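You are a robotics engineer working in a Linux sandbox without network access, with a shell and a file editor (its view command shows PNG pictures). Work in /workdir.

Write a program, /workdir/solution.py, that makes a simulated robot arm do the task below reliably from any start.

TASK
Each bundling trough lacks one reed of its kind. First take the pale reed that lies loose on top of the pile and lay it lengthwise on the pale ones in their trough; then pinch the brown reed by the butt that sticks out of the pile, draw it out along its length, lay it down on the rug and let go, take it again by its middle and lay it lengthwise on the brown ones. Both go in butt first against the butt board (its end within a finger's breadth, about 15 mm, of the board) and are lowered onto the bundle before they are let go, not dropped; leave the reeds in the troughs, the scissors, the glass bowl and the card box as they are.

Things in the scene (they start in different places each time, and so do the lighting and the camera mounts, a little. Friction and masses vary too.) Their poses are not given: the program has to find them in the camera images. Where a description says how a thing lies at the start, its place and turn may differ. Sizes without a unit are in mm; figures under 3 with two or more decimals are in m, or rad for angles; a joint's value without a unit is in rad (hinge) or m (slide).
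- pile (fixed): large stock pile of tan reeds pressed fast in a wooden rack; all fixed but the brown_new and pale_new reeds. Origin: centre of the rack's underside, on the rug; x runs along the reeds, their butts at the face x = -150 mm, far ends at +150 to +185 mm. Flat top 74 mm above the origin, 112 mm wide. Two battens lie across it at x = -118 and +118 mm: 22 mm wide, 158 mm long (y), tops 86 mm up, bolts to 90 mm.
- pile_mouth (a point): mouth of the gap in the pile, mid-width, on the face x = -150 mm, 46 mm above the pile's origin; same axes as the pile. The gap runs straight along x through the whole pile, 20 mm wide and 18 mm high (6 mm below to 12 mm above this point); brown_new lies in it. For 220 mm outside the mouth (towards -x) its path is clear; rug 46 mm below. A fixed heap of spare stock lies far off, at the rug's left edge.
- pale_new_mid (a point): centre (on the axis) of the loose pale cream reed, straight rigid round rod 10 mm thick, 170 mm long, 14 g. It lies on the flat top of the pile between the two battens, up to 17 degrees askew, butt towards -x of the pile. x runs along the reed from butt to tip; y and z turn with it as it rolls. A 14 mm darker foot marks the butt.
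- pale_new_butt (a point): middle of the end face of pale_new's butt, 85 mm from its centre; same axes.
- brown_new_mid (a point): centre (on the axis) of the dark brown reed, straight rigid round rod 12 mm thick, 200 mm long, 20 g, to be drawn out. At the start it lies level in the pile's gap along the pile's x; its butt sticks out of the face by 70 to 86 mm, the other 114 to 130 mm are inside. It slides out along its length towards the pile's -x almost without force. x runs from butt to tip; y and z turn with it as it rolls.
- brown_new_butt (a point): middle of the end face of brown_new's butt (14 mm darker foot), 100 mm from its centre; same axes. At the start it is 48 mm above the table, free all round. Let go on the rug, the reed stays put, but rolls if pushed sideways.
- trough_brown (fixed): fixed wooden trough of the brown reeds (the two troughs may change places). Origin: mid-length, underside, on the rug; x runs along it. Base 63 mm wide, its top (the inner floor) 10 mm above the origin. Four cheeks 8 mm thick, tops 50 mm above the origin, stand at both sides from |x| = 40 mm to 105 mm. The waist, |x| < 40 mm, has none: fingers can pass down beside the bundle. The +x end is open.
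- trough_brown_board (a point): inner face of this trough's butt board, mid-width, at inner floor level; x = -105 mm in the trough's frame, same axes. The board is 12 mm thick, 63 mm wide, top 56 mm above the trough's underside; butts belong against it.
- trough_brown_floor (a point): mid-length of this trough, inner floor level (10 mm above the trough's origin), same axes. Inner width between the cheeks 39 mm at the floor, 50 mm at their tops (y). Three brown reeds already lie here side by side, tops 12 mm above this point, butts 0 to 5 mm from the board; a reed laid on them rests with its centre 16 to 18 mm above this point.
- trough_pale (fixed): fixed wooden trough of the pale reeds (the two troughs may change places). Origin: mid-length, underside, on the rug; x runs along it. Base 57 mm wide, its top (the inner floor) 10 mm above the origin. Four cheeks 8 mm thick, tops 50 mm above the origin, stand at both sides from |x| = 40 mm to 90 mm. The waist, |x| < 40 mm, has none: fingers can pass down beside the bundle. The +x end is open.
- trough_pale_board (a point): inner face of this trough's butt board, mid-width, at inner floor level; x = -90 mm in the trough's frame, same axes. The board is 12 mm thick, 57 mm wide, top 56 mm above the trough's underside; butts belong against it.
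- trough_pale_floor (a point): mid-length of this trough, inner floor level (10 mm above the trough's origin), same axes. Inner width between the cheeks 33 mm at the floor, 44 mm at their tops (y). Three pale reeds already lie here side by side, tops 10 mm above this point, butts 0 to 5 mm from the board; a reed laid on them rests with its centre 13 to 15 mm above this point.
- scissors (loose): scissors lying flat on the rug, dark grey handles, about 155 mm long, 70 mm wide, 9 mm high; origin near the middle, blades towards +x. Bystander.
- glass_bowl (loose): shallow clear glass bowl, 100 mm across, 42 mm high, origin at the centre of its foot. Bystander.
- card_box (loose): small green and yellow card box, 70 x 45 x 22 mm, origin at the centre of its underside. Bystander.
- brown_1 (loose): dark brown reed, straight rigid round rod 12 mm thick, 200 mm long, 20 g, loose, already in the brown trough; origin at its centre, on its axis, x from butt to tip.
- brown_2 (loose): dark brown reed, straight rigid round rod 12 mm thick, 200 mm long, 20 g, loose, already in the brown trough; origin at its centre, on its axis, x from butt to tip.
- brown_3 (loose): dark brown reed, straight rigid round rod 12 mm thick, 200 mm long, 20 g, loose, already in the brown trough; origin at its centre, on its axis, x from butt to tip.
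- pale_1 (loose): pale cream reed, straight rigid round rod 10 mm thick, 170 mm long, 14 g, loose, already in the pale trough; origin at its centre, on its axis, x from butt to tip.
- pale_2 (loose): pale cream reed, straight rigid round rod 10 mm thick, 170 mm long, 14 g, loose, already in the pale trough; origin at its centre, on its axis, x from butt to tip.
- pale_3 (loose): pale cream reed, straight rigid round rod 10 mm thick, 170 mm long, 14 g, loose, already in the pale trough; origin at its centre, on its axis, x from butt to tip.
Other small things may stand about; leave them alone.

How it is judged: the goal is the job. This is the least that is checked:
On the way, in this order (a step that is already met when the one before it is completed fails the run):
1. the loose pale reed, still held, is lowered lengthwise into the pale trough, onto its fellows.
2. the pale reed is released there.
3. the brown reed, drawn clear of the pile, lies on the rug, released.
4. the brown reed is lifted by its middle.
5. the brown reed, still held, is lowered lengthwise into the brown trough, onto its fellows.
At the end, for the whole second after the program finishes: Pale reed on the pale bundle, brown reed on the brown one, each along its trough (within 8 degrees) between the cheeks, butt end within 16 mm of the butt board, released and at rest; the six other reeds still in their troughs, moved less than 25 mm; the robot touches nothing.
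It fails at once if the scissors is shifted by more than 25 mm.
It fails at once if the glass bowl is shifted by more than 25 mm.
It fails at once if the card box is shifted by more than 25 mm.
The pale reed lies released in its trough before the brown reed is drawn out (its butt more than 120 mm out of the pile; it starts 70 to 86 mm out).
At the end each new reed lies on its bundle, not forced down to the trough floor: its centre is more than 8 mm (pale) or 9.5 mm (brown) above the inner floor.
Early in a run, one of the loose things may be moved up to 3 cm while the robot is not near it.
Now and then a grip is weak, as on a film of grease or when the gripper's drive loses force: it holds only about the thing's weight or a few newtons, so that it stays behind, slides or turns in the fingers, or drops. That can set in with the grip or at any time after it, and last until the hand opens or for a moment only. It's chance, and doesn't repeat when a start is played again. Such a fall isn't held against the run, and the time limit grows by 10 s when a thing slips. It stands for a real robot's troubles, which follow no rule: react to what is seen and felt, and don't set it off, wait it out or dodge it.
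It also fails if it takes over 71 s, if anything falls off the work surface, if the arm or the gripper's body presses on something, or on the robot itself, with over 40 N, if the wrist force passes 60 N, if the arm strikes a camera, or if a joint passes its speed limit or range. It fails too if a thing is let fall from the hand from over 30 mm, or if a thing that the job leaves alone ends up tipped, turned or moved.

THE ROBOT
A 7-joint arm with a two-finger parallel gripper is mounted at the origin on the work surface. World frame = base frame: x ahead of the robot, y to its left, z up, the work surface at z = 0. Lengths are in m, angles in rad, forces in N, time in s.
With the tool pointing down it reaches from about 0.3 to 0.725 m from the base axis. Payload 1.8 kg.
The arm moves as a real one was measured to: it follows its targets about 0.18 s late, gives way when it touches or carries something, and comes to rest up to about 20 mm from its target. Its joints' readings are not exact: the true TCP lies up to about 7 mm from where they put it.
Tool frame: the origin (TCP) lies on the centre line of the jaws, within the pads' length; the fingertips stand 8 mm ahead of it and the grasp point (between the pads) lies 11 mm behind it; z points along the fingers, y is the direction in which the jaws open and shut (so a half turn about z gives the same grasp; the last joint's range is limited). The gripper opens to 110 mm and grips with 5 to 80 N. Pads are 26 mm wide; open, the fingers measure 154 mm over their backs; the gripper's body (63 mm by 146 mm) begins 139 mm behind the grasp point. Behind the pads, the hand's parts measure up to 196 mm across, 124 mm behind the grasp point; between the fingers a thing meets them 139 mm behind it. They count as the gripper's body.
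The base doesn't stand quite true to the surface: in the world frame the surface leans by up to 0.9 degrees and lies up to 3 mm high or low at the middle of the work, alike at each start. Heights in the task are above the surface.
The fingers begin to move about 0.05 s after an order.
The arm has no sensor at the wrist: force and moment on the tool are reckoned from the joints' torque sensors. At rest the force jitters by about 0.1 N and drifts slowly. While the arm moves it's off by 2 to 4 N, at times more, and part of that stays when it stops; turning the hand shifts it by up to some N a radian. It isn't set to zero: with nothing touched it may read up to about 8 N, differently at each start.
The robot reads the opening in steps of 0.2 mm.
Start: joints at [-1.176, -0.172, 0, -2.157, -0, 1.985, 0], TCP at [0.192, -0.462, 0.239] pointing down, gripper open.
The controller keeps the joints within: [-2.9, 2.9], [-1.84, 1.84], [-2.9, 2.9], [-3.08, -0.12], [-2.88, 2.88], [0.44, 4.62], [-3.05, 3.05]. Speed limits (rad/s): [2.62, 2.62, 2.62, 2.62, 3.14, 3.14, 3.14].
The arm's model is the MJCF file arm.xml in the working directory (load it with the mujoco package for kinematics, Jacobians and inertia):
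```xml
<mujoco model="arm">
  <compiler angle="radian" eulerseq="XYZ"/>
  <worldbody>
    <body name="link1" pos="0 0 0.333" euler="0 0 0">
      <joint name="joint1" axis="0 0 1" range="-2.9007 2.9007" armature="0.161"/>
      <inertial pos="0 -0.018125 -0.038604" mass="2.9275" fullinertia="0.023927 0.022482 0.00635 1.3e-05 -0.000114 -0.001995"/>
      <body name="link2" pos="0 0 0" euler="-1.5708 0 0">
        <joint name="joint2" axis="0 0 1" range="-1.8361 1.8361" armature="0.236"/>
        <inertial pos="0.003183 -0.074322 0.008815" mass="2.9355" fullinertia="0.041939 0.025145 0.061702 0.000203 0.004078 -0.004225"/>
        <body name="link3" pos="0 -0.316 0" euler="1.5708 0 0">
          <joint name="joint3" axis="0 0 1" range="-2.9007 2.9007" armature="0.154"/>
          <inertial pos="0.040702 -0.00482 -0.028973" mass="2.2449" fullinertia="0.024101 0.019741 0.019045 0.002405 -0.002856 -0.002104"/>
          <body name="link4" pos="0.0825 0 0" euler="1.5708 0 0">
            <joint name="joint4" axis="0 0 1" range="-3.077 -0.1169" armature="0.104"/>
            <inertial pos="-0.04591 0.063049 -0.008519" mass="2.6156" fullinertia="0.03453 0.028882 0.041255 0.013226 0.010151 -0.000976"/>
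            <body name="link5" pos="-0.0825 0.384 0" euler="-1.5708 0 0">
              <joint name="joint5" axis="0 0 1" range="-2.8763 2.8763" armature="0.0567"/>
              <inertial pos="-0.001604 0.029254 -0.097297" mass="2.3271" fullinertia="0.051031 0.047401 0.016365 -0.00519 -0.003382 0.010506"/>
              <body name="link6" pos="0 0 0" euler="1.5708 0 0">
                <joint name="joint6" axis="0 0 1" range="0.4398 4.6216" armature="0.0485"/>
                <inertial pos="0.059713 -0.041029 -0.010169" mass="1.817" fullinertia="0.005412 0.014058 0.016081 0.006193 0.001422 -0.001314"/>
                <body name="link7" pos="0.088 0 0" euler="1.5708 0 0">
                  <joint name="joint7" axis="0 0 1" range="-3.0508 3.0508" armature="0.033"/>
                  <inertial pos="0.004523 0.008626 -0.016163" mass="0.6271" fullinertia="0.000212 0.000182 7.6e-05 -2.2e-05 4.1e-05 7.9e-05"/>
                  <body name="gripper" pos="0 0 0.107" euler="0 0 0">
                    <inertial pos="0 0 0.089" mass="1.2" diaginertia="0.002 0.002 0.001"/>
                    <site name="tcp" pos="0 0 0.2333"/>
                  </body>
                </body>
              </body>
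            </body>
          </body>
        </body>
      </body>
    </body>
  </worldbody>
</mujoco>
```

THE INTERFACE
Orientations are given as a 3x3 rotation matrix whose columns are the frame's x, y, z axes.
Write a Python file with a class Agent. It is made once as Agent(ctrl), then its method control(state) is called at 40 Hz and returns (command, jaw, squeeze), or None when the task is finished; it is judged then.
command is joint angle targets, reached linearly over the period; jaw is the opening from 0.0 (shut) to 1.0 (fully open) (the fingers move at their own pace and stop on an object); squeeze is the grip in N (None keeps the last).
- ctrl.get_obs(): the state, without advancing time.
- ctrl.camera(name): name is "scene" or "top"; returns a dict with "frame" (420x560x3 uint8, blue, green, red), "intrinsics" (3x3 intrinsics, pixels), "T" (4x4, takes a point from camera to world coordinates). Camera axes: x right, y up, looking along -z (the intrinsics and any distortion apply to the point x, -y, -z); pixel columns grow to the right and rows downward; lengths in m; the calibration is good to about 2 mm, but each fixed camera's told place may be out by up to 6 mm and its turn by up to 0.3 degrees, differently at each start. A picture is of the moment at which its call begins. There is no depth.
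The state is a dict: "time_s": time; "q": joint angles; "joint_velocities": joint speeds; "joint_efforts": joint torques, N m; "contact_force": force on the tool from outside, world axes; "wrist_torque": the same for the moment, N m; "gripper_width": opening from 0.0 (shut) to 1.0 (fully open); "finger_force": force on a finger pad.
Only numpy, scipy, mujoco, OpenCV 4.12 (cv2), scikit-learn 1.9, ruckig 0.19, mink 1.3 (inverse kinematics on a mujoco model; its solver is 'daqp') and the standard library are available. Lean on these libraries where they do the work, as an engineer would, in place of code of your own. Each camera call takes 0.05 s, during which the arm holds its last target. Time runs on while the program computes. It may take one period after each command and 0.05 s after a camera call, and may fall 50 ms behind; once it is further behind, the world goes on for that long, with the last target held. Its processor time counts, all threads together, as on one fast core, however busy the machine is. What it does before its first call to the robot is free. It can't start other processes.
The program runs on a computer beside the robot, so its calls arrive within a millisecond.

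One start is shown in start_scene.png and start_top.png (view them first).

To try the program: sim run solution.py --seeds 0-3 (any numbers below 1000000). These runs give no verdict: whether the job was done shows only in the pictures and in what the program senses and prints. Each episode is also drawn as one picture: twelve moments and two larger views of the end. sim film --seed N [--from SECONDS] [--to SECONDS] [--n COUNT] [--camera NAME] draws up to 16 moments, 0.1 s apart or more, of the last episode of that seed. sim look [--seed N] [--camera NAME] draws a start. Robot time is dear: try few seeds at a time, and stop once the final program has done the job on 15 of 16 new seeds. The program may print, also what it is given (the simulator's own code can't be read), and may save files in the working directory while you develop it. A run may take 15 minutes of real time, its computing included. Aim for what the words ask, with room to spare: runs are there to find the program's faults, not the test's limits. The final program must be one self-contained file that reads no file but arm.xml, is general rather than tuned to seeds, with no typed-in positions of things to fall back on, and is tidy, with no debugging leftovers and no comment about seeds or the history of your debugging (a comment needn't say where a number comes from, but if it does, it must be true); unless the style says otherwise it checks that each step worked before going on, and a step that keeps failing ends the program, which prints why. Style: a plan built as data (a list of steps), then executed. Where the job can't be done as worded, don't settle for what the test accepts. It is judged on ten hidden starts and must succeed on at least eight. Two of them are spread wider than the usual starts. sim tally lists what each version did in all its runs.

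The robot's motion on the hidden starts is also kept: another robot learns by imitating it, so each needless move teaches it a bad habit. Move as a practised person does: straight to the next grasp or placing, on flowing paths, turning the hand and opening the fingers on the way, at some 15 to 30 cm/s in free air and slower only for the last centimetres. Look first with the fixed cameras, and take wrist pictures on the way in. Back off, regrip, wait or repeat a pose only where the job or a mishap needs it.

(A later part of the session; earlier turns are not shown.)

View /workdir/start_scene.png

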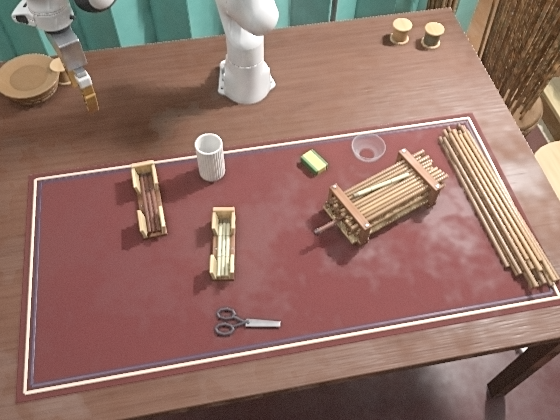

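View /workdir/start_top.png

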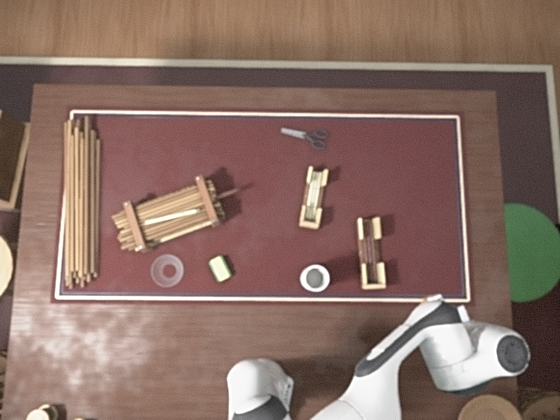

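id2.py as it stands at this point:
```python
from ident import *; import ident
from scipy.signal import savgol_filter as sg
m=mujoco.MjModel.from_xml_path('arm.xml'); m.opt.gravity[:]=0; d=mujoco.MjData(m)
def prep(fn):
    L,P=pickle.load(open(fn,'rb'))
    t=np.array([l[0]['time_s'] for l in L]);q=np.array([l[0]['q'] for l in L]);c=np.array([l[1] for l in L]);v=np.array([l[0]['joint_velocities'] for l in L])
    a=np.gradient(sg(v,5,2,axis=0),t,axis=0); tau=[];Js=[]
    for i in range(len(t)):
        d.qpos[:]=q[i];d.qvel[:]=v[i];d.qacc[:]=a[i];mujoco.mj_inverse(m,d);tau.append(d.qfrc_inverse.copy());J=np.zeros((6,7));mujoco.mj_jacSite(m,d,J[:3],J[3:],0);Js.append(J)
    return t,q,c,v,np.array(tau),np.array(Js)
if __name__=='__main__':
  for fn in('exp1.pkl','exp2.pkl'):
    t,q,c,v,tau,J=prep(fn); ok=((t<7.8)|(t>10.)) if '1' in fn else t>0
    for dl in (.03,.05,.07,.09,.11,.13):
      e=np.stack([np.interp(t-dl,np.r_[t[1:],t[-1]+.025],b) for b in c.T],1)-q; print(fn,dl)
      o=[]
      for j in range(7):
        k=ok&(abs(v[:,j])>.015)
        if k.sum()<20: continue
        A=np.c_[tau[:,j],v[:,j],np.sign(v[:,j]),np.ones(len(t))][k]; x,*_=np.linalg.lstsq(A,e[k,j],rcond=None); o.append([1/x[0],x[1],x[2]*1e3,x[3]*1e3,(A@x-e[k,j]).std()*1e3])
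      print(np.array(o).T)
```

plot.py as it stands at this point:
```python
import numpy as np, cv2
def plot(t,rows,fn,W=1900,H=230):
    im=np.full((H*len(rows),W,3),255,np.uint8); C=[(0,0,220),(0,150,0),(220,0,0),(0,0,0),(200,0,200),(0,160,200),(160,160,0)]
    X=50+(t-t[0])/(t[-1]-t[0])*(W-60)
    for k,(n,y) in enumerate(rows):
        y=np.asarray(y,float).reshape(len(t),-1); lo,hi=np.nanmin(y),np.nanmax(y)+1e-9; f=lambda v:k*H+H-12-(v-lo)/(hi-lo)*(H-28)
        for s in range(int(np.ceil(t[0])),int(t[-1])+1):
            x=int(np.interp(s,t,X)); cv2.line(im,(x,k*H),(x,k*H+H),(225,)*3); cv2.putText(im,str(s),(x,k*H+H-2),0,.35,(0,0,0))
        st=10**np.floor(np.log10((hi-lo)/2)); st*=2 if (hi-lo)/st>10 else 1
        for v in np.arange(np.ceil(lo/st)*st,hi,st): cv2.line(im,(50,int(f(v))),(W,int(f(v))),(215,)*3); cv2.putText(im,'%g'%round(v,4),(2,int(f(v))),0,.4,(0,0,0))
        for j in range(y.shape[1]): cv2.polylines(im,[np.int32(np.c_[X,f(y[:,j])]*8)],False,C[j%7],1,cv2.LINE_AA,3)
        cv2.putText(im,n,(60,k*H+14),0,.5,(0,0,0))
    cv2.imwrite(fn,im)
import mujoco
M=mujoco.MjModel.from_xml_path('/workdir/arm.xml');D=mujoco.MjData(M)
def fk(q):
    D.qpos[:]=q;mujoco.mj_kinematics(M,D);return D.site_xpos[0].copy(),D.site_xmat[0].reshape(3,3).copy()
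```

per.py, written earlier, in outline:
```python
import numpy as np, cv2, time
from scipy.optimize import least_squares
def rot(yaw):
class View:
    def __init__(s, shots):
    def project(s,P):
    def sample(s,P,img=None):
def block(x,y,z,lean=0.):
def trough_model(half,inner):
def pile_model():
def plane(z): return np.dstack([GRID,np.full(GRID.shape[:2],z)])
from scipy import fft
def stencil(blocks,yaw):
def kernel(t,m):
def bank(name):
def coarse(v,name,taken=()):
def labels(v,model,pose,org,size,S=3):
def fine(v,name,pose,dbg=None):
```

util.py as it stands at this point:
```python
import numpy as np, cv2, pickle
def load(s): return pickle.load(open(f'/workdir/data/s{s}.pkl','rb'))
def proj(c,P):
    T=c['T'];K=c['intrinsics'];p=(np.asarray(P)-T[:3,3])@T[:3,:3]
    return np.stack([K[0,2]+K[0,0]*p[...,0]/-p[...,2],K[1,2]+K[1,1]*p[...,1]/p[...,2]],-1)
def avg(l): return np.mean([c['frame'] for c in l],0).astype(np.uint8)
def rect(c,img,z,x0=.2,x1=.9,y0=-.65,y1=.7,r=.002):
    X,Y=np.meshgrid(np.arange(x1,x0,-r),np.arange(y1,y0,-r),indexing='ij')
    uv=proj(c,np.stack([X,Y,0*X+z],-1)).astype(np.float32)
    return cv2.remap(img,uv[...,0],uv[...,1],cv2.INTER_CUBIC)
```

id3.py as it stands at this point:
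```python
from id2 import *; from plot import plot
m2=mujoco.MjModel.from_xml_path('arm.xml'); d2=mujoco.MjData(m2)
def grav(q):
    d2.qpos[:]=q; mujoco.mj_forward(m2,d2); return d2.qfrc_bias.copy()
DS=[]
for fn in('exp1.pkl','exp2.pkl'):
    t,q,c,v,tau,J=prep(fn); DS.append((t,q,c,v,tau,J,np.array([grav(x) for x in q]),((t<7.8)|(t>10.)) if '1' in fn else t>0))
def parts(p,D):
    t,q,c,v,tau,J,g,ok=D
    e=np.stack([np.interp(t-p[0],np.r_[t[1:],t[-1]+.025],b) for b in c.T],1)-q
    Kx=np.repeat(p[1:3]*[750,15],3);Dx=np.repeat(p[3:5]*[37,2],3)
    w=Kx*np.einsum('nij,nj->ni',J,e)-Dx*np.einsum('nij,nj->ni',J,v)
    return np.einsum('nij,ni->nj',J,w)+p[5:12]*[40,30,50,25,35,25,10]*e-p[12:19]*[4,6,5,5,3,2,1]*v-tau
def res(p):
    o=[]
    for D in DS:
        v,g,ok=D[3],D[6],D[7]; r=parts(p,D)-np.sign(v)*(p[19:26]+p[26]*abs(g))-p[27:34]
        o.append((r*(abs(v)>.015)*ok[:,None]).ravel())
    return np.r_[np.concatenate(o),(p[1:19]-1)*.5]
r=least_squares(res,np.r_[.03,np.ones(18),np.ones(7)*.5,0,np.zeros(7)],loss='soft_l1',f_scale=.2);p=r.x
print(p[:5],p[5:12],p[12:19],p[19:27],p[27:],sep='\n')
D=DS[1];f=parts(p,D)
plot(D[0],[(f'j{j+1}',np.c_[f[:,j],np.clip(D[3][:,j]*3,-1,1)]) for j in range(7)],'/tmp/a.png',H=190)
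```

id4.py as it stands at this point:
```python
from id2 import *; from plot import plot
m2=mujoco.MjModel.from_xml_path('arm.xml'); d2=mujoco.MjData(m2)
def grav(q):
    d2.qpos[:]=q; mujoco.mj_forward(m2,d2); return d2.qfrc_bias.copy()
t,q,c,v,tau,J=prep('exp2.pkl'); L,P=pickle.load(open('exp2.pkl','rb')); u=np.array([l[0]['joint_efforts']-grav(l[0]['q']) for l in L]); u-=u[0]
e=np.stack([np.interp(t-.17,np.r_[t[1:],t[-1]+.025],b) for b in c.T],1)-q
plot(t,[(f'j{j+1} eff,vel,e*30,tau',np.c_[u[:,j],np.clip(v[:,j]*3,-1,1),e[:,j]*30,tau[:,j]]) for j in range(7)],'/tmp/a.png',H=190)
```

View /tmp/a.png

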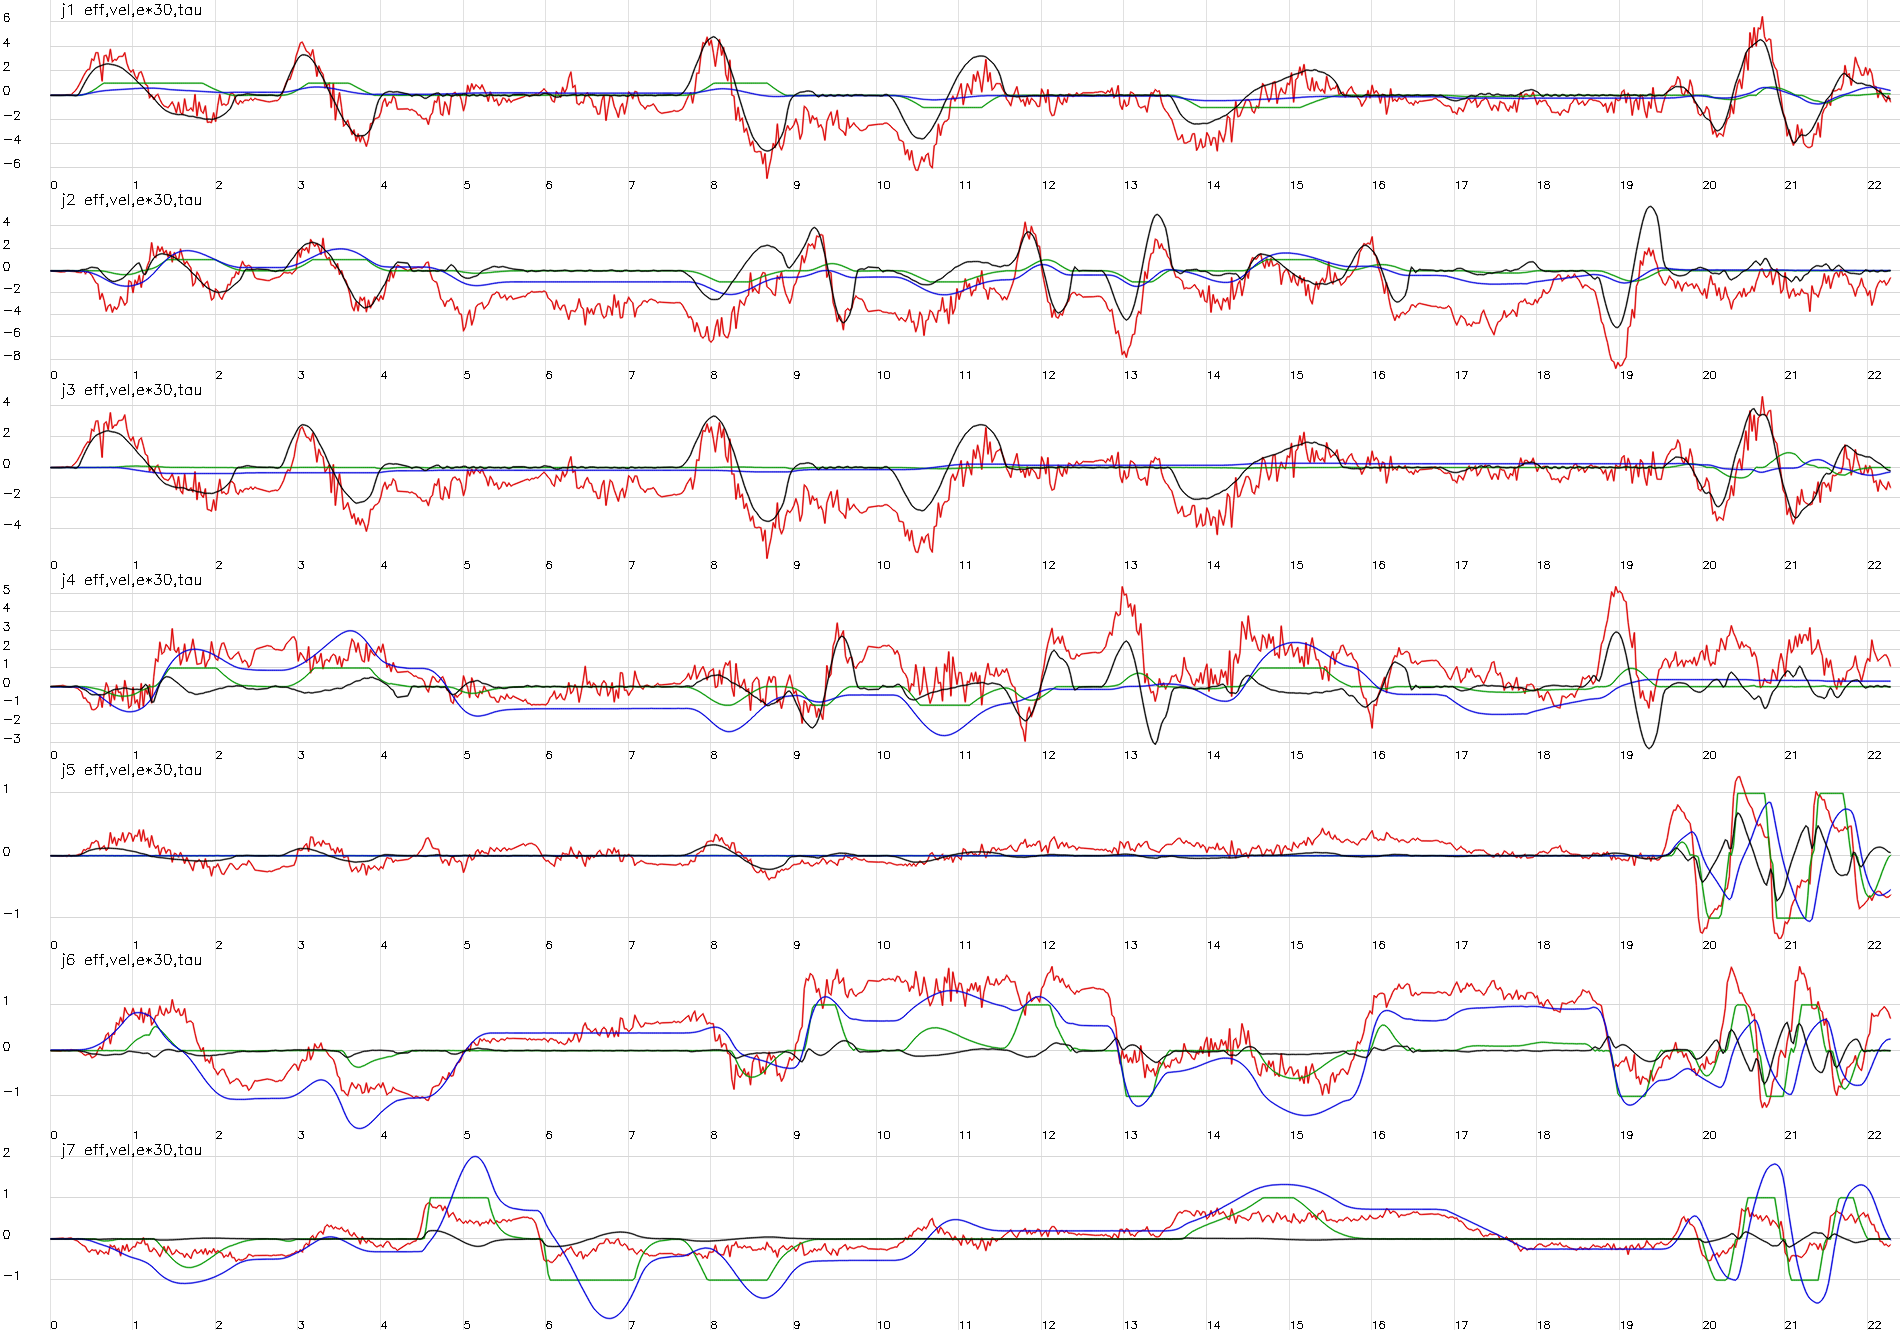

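```bash
cd /workdir; cat > id5.py <<'E'
from id2 import *; from plot import plot,fk
m2=mujoco.MjModel.from_xml_path('arm.xml'); d2=mujoco.MjData(m2)
def grav(q):
    d2.qpos[:]=q; mujoco.mj_forward(m2,d2); return d2.qfrc_bias.copy()
DS=[]
for fn in('exp1.pkl','exp2.pkl'):
    t,q,c,v,tau,J=prep(fn); L,P=pickle.load(open(fn,'rb')); g=np.array([grav(x) for x in q]); u=np.array([l[0]['joint_efforts'] for l in L])-g
    DS.append((t,q,c,v,tau,J,g,u,np.array([fk(x)[1][:,2] for x in q])))
def law(p,D):
    t,q,c,v,tau,J,g,u,z=D
    J=J.copy(); J[:,:3]+=np.cross(J[:,3:],(-p[19]*z)[:,:,None],axis=1)
    e=np.stack([np.interp(t-p[0],np.r_[t[1:],t[-1]+.025],b) for b in c.T],1)-q
    Kx=np.repeat(p[1:3]*[750,15],3);Dx=np.repeat(p[3:5]*[37,2],3)
    w=Kx*np.einsum('nij,nj->ni',J,e)-Dx*np.einsum('nij,nj->ni',J,v)
    return np.einsum('nij,ni->nj',J,w)+p[5:12]*[40,30,50,25,35,25,10]*e-p[12:19]*[4,6,5,5,3,2,1]*v
def res(p):
    o=[]
    for D in DS:
        r=law(p,D)-D[7]; o.append(((r-r.mean(0))/[1,1,1,1,.3,.3,.3]).ravel())
        v=D[3]; r=law(p,D)-D[4]-np.sign(v)*(p[20:27]+p[27]*abs(D[6]))-p[28:35]; k=(abs(v)>.02)*(((D[0]<7.8)|(D[0]>10))|(D is DS[1]))[:,None]
        o.append((r*k*5).ravel())
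    return np.concatenate(o)
r=least_squares(res,np.r_[.03,np.ones(18),.2,np.ones(7)*.5,0,np.zeros(7)],loss='soft_l1');p=r.x
print(p[0],p[1:5]*[750,15,37,2],p[5:12]*[40,30,50,25,35,25,10],p[12:19]*[4,6,5,5,3,2,1],p[19],p[20:28],p[28:],sep='\n')
D=DS[1];f=law(p,D)-D[4]
plot(D[0],[(f'j{j+1}',np.c_[f[:,j],np.clip(D[3][:,j]*3,-1,1),D[7][:,j]-D[7][0,j]-D[4][:,j]]) for j in range(7)],'/tmp/a.png',H=190)
E
python id5.py
```

View /tmp/a.png

```text
0.07009276424339855
[390.96   14.916  35.441   1.961]
[39.096 27.141 58.228 24.864 31.353 24.445  6.34 ]
[5.19  6.277 6.009 5.403 2.946 1.949 0.564]
0.23608199924161893
[0.724 0.854 0.816 0.723 0.663 0.823 0.38  0.011]
[ 0.036 -1.29  -0.044  0.773 -0.049  0.196  0.079]
```

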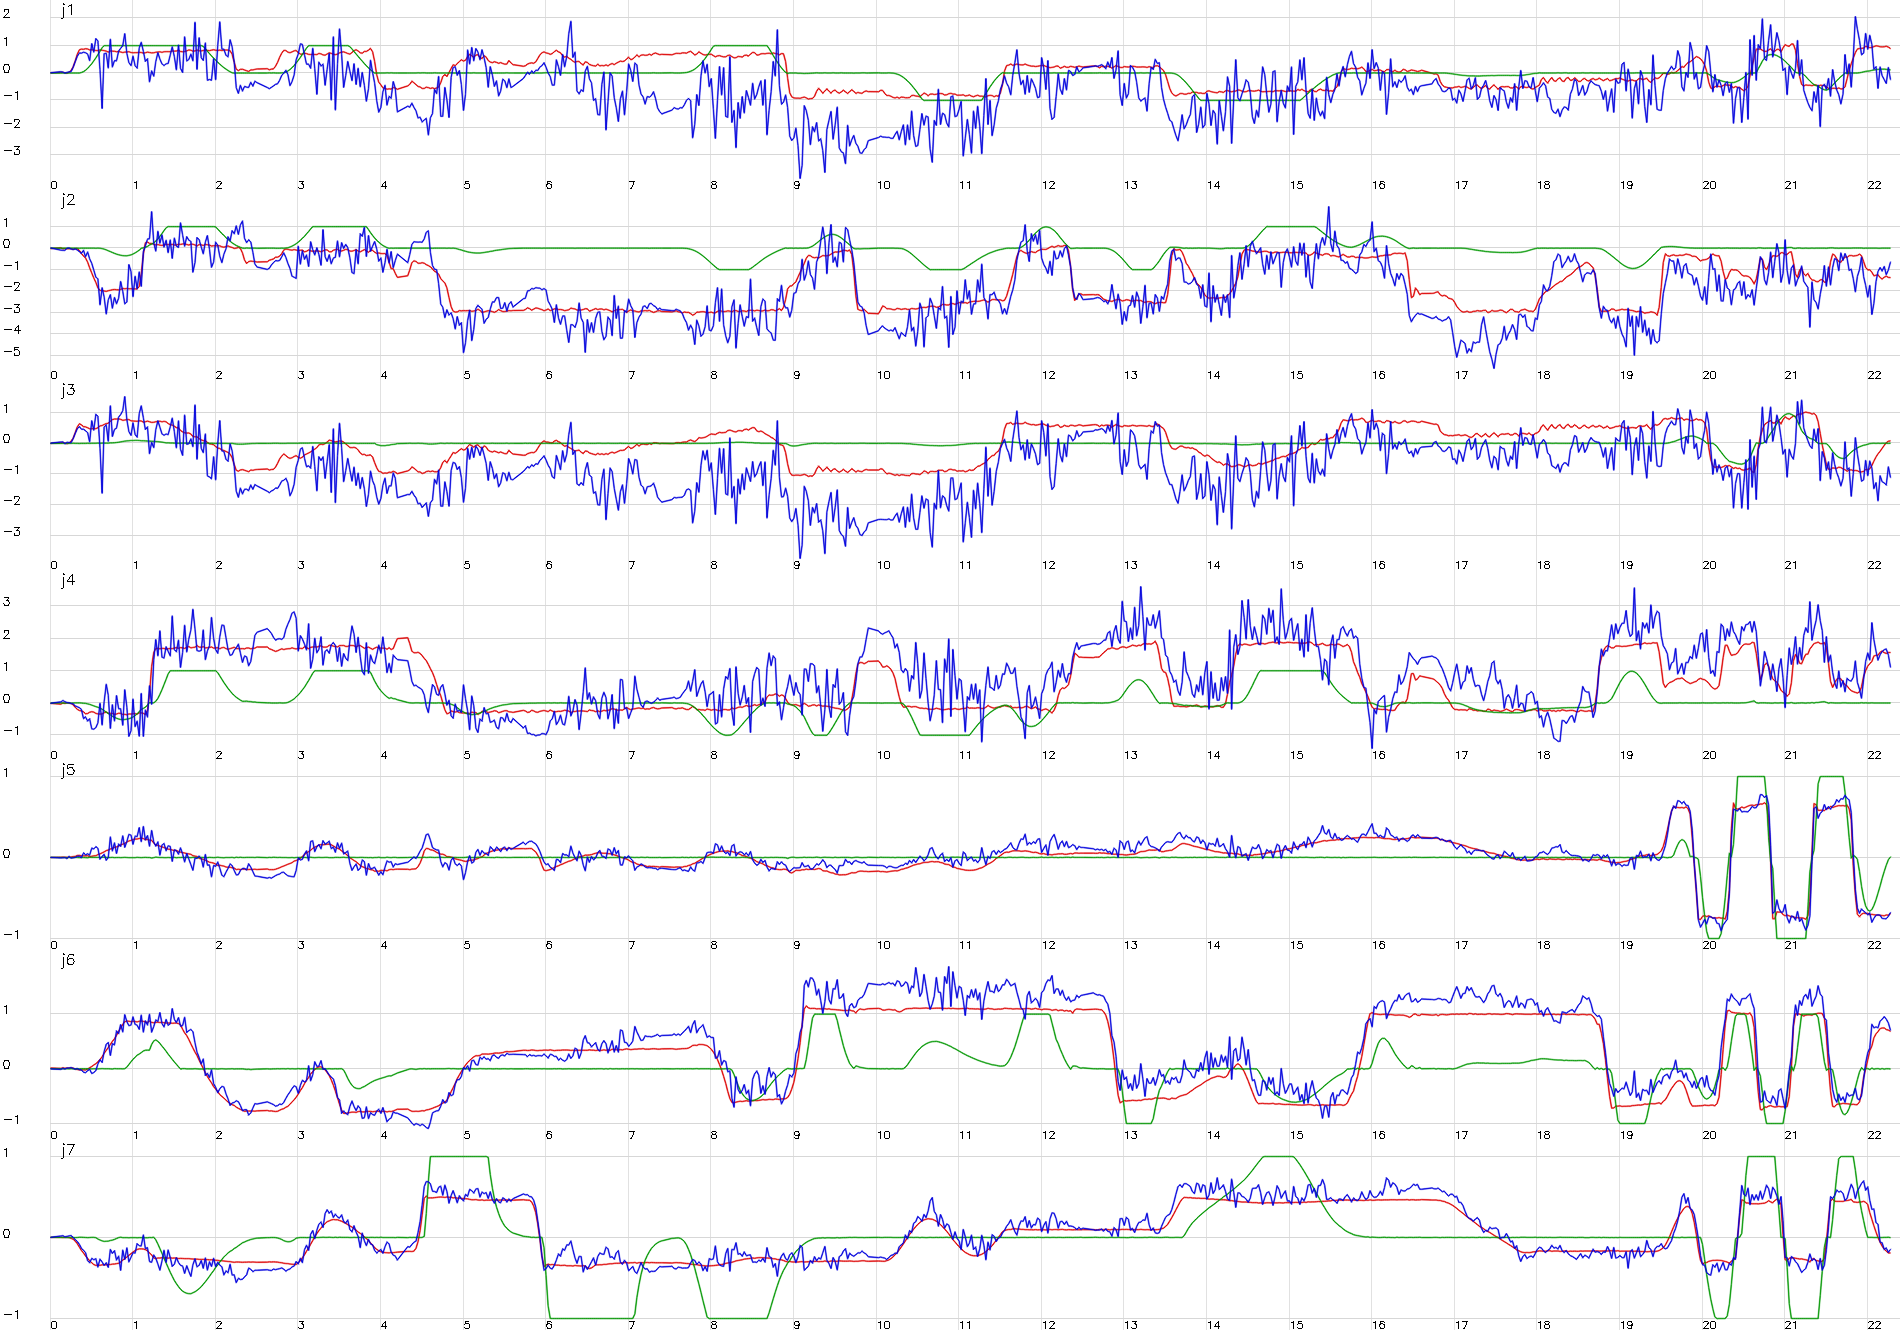

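```bash
cd /workdir; sed -i 's/-np.sign(v)\*(p\[20:27\]+p\[27\]\*abs(D\[6\]))-p\[28:35\]/-np.sign(v)*(p[20:27]+p[27]*abs(D[6]))-p[28:35]-p[35]*D[6]/; s/0,np.zeros(7)\],loss/0,np.zeros(8)],loss/' id5.py; python id5.py; cp id5.py id6.py; sed -i "s/for fn in('exp1.pkl','exp2.pkl')/for fn in('exp2.pkl','exp2.pkl')/" id6.py; python id6.py
cat > fing.py <<'E'
from per import *; from plot import fk; import pickle
def prism(profile,hx): return np.array([[x,y,-h] for x in(-hx,hx) for y,h in profile])*1e-3
FINGER=prism([(0,0),(3,0),(40,72),(42,110),(0,110)],13)
MOUNT=prism([(0,108),(48,108),(48,160),(0,160)],16)
BODY=prism([(-75,155),(75,155),(75,240),(-75,240)],33)
def yellow(im): return (im[...,1]-im[...,0])/(im[...,1]+20)
def fingers(v,bg,tip,R,w,dbg=None):
    S=2;H=44;M=10
    org=np.round(v.project(tip-R[:,2]*.05))-H
    def sil(parts):
        t=np.zeros((2*H*S,2*H*S),np.uint8)
        for b in parts: cv2.fillConvexPoly(t,cv2.convexHull(np.int32(((v.project(b@R.T+tip)-org+.5)*S-.5)*16)),255,cv2.LINE_8,4)
        return t
    both=lambda b:[(b+[0,w/2,0])*[1,s,1] for s in(-1,1)]
    f=sil(both(FINGER)); hid=sil([BODY]+both(MOUNT))
    mask=(cv2.dilate(f,np.ones((13,13)))&~hid)
    crop=lambda im:cv2.getRectSubPix(im,(2*H,2*H),tuple(map(float,org+H-.5)))
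    y,y0=yellow(crop(v.img)),np.minimum(yellow(crop(bg)),.3)
    a=cv2.resize(np.clip((y-y0)/(.45-y0),0,1),None,fx=S,fy=S)
    c=slice(M*S,-M*S); t=cv2.GaussianBlur(f,(0,0),1.5).astype(np.float32)/255
    sc=np.nan_to_num(cv2.matchTemplate(a,t[c,c],cv2.TM_CCOEFF_NORMED,mask=(mask[c,c]>0).astype(np.float32)),posinf=0,neginf=0)
    sc=cv2.resize(sc,None,fx=3,fy=3,interpolation=cv2.INTER_CUBIC); _,best,_,loc=cv2.minMaxLoc(sc)
    sh=((np.array(loc)-1)/3/S-M)
    if dbg is not None:
        o=cv2.resize(crop(v.img),None,fx=S,fy=S).astype(np.uint8); e=np.roll(cv2.morphologyEx(f&~hid,cv2.MORPH_GRADIENT,np.ones((2,2))),np.int32(np.round(sh[::-1]*S)),(0,1)); o[e>0]=(255,0,0); dbg.append(np.vstack([o,cv2.cvtColor(np.uint8(a*255),8)]))
    return sh,best,(f&~hid).sum()/255/S/S
def bolts(views,pose):
    out=[]
    for v in views:
        R=rot(pose[2]); u=np.arange(-180,181)*1e-3; w=np.arange(-125,126)*1e-3
        im=v.sample(np.stack([*np.meshgrid(u,w),np.full((251,361),.09)],-1)@R.T+[*pose[:2],0])
        B=im[...,0]; g=cv2.GaussianBlur(B,(0,0),2); blob=np.sqrt(np.clip(g-cv2.GaussianBlur(B,(0,0),6),0,40))
        red=cv2.GaussianBlur(np.clip(im[...,2]-im[...,1],0,90)*np.clip((yellow(im)-.05)/.08,0,1),(0,0),3)
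        best=(-1e9,)
        for a in np.radians(np.arange(-7,7.1,.25)):
            def total(img,pts): return sum(cv2.getRectSubPix(img,(81,61),(180+p[0],125+p[1])) for p in np.array(pts)@rot(a)[:2,:2].T)/len(pts)
            s=total(blob,[(x,y) for x in(-118,118) for y in(-70,70)])+.1*total(red,[(x,y) for x in(-118,118) for y in(-45,-15,15,45)])
            _,m,_,l=cv2.minMaxLoc(s)
            if m>best[0]: best=(m,l,a)
        out.append((np.r_[pose[:2]+R[:2,:2]@(np.array(best[1])-[40,30])*1e-3,pose[2]+best[2]],best[0]))
    return out
if __name__=='__main__':
    np.set_printoptions(precision=1,suppress=True); dbg=[]
    for fn in('exp1.pkl','exp2.pkl'):
        L,P=pickle.load(open(fn,'rb')); bg=View([P[0][1]]).img
        for st,a,b in P[1:]:
            x,R=fk(st['q']); t=time.process_time(); print(x*1e3,*fingers(View([a]),bg,x+.008*R[:,2],R,st['gripper_width']*.11,dbg),time.process_time()-t)
    cv2.imwrite('/tmp/a.png',np.hstack(dbg))
    from util import load
    for s in range(16):
        d=load(s); V=[View(d[n]) for n in('top','scene')]; c=np.array(coarse(V[0],'pile')[0][1:]); t=time.process_time(); r=bolts(V,c)
        print(s,c*[1e3,1e3,57.3],r[0][0]*[1e3,1e3,57.3],(r[1][0]-r[0][0])*[1e3,1e3,57.3],r[0][1],r[1][1],time.process_time()-t)
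E
OMP_NUM_THREADS=1 python fing.py
```

View /tmp/a.png

```text
0.07152518358852368
[403.78   13.483  36.266   1.751]
[37.937 30.72  57.535 25.029 35.071 25.629  6.937]
[5.011 7.101 5.657 5.453 3.364 2.075 0.643]
0.23444354650296234
[0.71  0.71  0.837 0.708 0.68  0.819 0.376 0.013]
[ 0.035 -0.061 -0.043 -0.039 -0.083  0.103  0.076  0.034]
0.07258960293055766
[408.798  15.245  36.568   1.975]
[38.386 29.93  54.073 25.255 35.288 25.283  8.855]
[4.979 6.975 5.245 5.5   3.334 2.032 0.865]
0.2332933439914714
[0.698 0.834 0.812 0.748 0.7   0.827 0.429 0.01 ]
[ 0.065 -0.067 -0.044 -0.033 -0.085  0.097  0.09   0.034]
[489.7  48.9 196.8] [-1.2 -0.7] 0.871393620967865 275.5 0.08835415899999988
[493.5   2.4  35.8] [-2.2 -1.8] 0.9321771860122681 119.0 0.03404115900000004
[495.4   2.4  10.9] [-2.7 -1.5] 0.9227144718170166 110.0 0.03174818899999998
[ 528.6 -230.5   96.8] [-1.3 -0.3] 0.6963403820991516 570.0 0.03068238499999998
[600.7 -98.1 195.1] [ 2.3 -2.7] 0.9037775993347168 695.25 0.03124903899999998
[719.6 103.  124.8] [2.7 0.3] 0.777025580406189 516.75 0.02993330999999988
[706.1 100.4 124.2] [ 0.2 -1.3] 0.753915548324585 591.25 0.026791922999999995
[705.4 100.8 123.5] [ 1.8 -2.2] 0.8795308470726013 102.75 0.03105943499999997
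[544.3 350.8 122.6] [ 1.7 -1.8] 0.9041103720664978 671.0 0.02853037200000008
[543.2  47.5  43.5] [ 2.  -2.7] 0.9150482416152954 93.5 0.026806450000000037
[ 474.9 -479.2   95. ] [ 4.8 -1.2] 0.8855593204498291 666.25 0.03038094999999985
0 [490. 245. 276.] [496.2 243.6 275.5] [-12.5   3.7   0. ] 10.949461936950684 11.448240280151367 0.08973679899999998
1 [510. 185. 276.] [520.  185.1 276.8] [  9.1 -10.1  -0.3] 10.787174224853516 11.24532699584961 0.07268410900000011
2 [580. 320. 264.] [591.4 322.8 261.8] [-5.5  4.6  0. ] 9.919340133666992 11.333744049072266 0.06019428299999996
3 [590. 180. 246.] [592.1 172.5 249.5] [ 3.5  2.8 -0.3] 10.120990753173828 10.925661087036133 0.058670912000000186
4 [555. 220. 276.] [568.  220.4 272. ] [-2.4  3.8  0.5] 10.361873626708984 11.612690925598145 0.05912686899999997
5 [510. 335. 282.] [524.  341.1 281. ] [-0.4 -3.1 -0.5] 10.221549987792969 9.796995162963867 0.05889531999999997
6 [660. 155. 246.] [662.1 157.3 248. ] [10.4 -1.3 -1.5] 9.319852828979492 11.475897789001465 0.0587803560000002
7 [485. 360. 270.] [495.  367.  268.5] [-2.  6.  0.] 10.101799964904785 10.85744857788086 0.059354240000000225
8 [460. 305. 282.] [465.1 319.4 281. ] [10.6 -1.8  0. ] 9.918740272521973 11.209592819213867 0.05713158000000007
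9 [475. 180. 282.] [483.2 179.7 284.8] [-8.9  3.2  0.3] 10.766648292541504 11.134363174438477 0.058241842000000155
10 [580. 310. 270.] [588.  308.  271.3] [ 7.   6.  -0.3] 10.349019050598145 11.716679573059082 0.05966407000000018
11 [460. 155. 264.] [464.9 153.5 267.3] [ 3.6 -4.4 -0.5] 10.964191436767578 12.160530090332031 0.05712716800000006
12 [600. 325. 258.] [608.8 323.1 261. ] [10.9 -6.4 -0.5] 10.83938980102539 10.196117401123047 0.05625080500000035
13 [640. 295. 240.] [635.7 275.5 240.5] [-5.7 -5.9 -0.5] 9.162140846252441 10.860151290893555 0.055974412000000306
14 [535. 255. 282.] [548.9 256.9 282. ] [ 0.4 -2.   0. ] 10.104114532470703 10.621427536010742 0.04609558200000041
15 [580. 220. 240.] [585.6 215.6 243.3] [ 3.1 -0.6 -0.3] 10.439079284667969 11.622076034545898 0.04696075699999991
```

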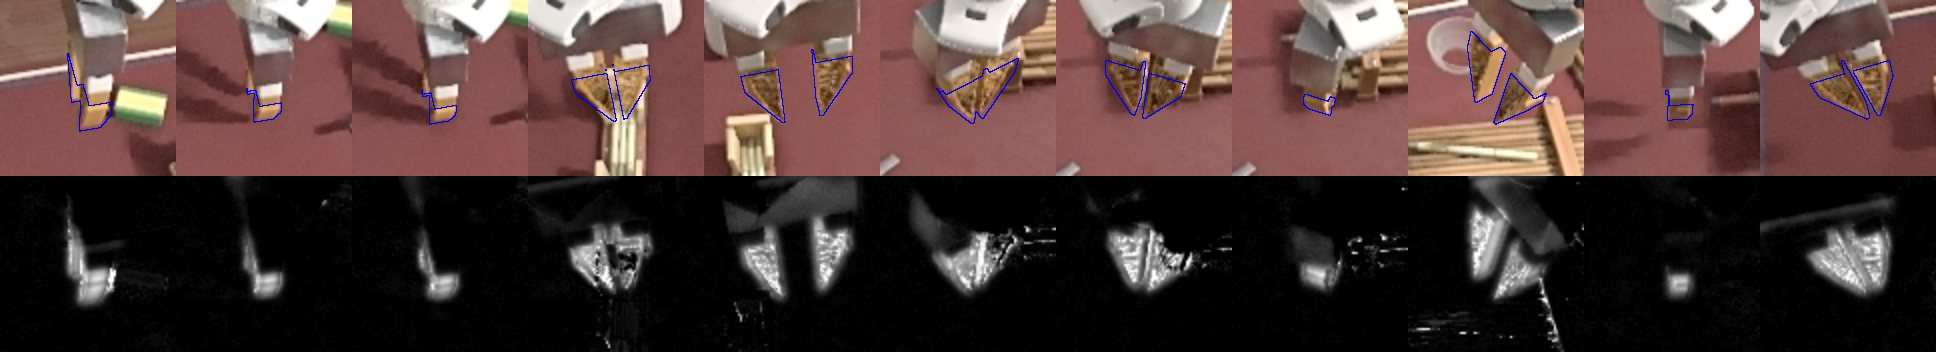

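```bash
cd /workdir; cat > /tmp/v.py <<'E'
import sys; sys.path.insert(0,'/workdir')
from fing import *; from util import load
o=[];cl=[]
for s in range(16):
    d=load(s); V=[View(d[n]) for n in('top','scene')]; c=np.array(coarse(V[0],'pile')[0][1:]); r=bolts(V,c); row=[]
    for v,(p,_) in zip(V,r):
        P=np.stack([*np.meshgrid(np.arange(140,280,.7)*1e-3,np.arange(-30,30,.7)*1e-3),np.full((86,200),.048)],-1)@rot(p[2]).T+[*p[:2],0]
        im=v.sample(P); y=yellow(im); red=(im[...,2]-im[...,1])/(im[...,2]+20)
        g=lambda a,k:cv2.cvtColor(np.uint8(np.clip(128+(a-np.median(a))*k,0,255)),8)
        row+=[np.uint8(im),g(y,1200),g(-red,600)]
    o.append(np.hstack(row))
    B,G,R=cv2.split(cv2.GaussianBlur(V[0].img,(0,0),.7)); y=(G-B)/(G+20); red=(R-G)/(R+20)
    k=np.ones((9,9)); m=np.dstack([cv2.morphologyEx(B,cv2.MORPH_TOPHAT,k)/40,np.abs(y-np.median(y[130:290,110:450]))/.08,cv2.morphologyEx(red,cv2.MORPH_BLACKHAT,k)/.14])
    cl.append(np.uint8(np.clip(m,0,1)*255)[90:320,30:510])
cv2.imwrite('/tmp/a.png',np.vstack(o)); cv2.imwrite('/tmp/b.png',np.vstack([np.hstack(cl[i:i+4]) for i in range(0,16,4)]))
E
python /tmp/v.py
```

View /tmp/a.png

View /tmp/b.png

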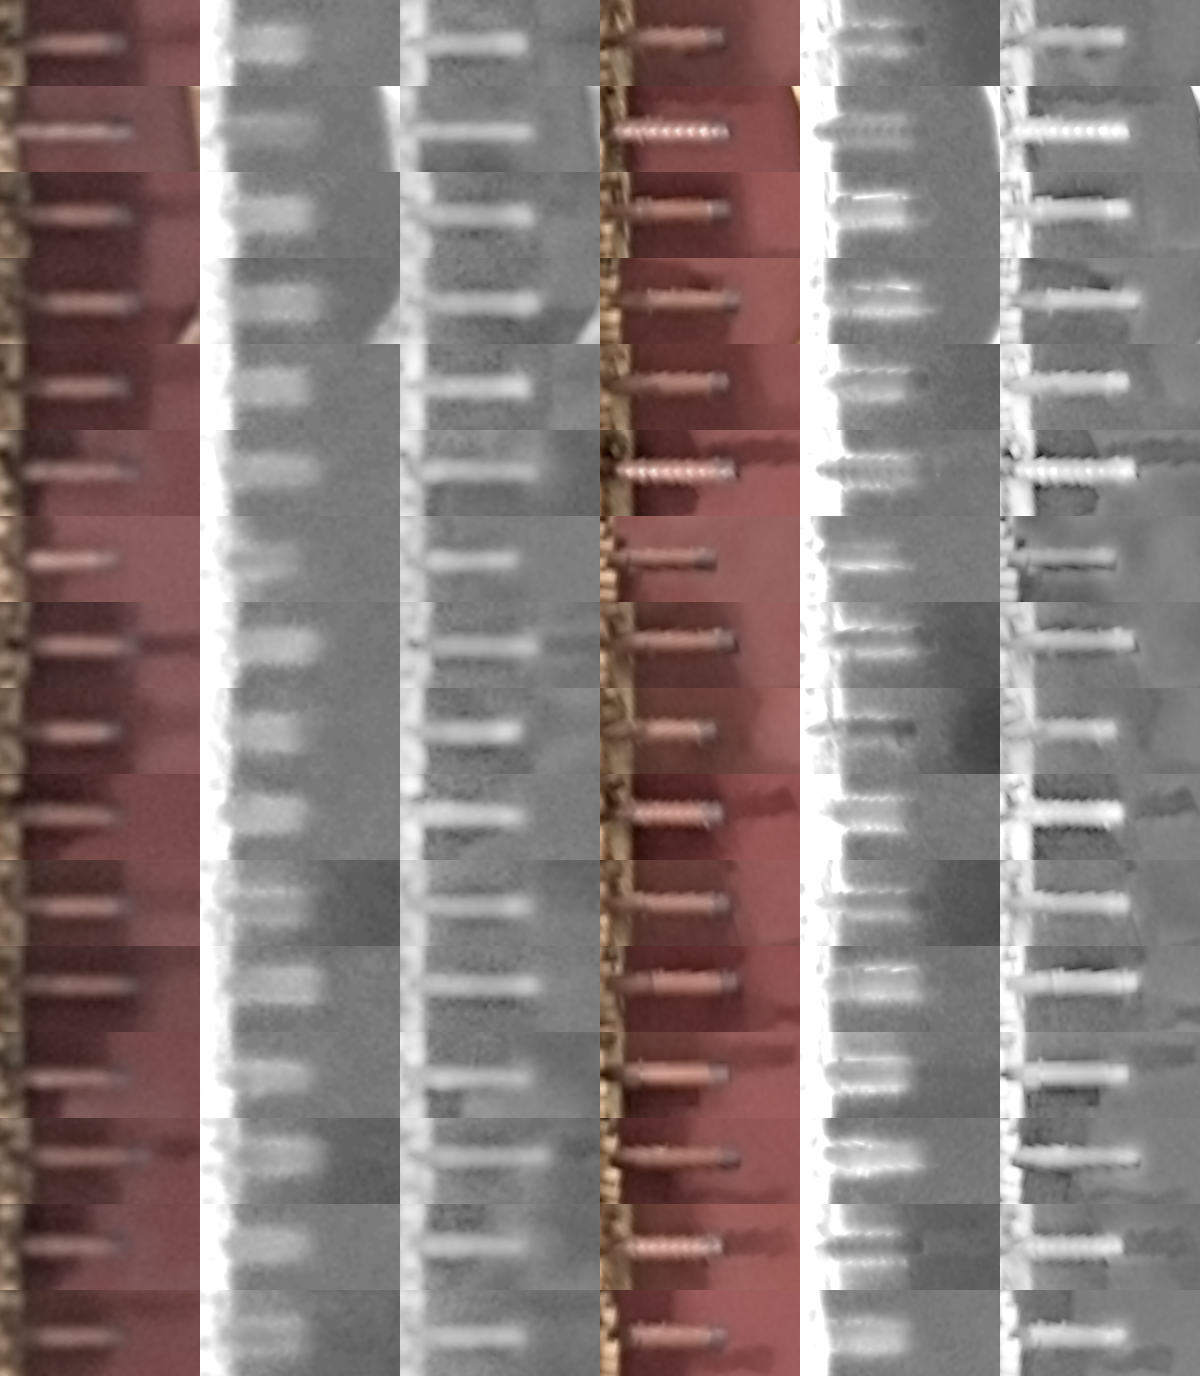

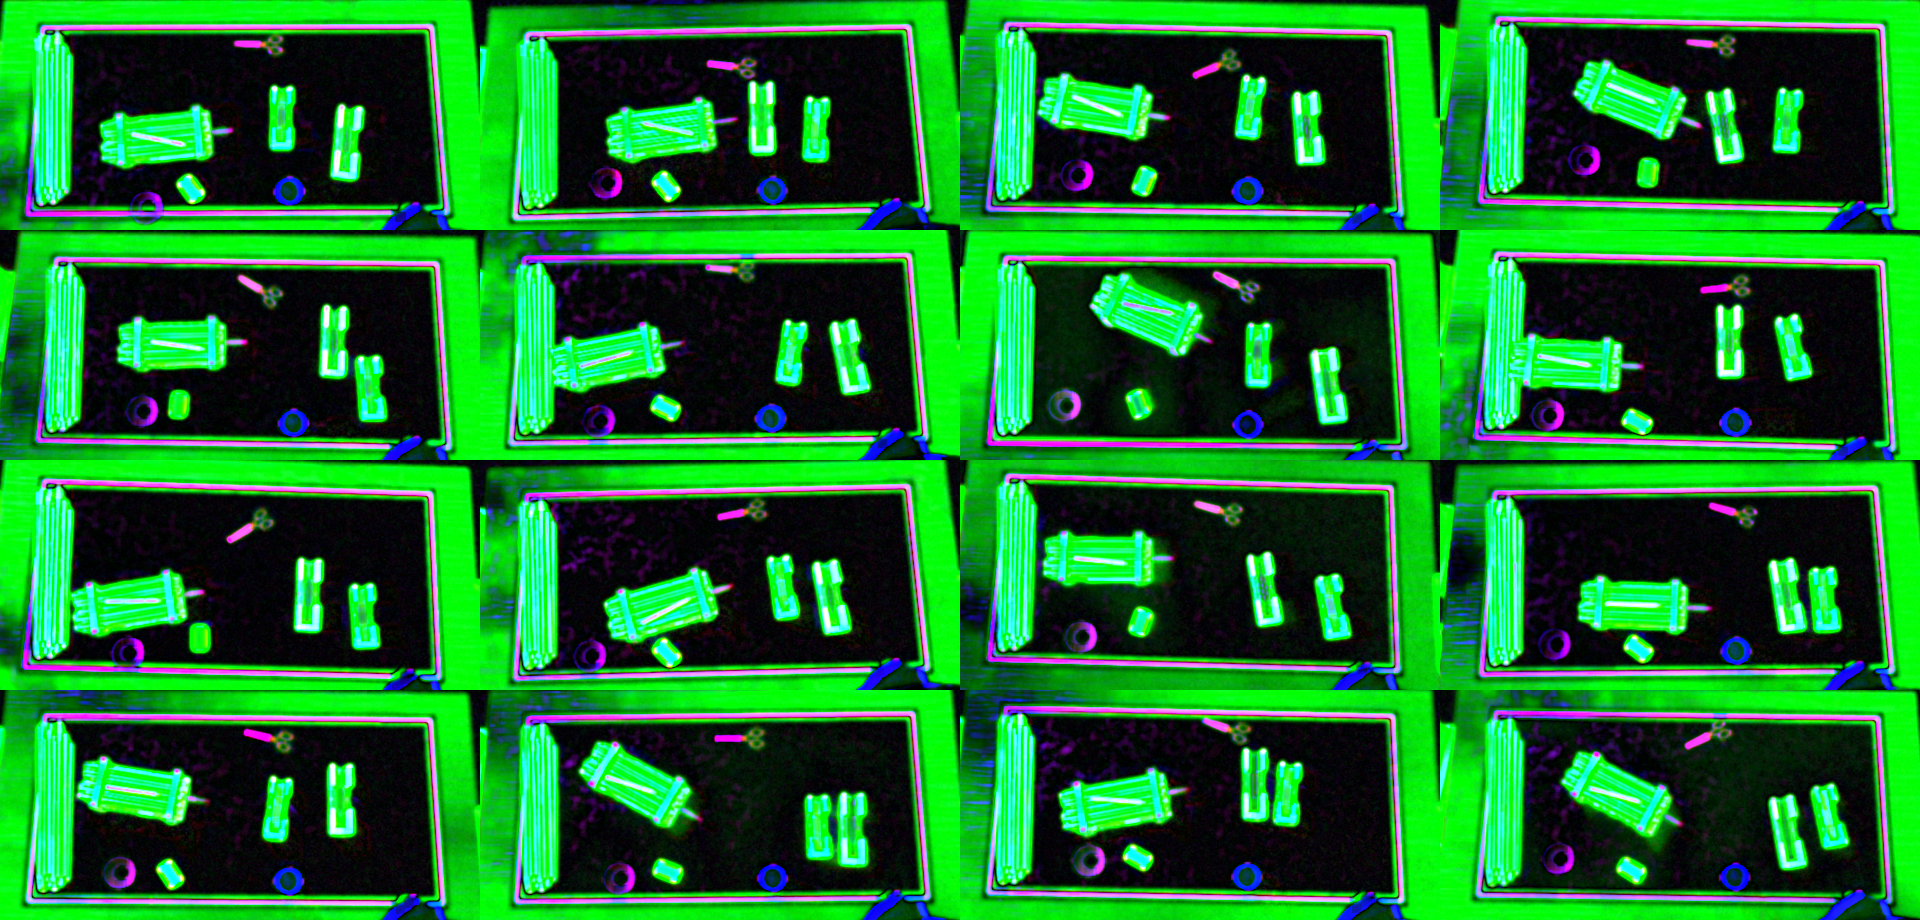

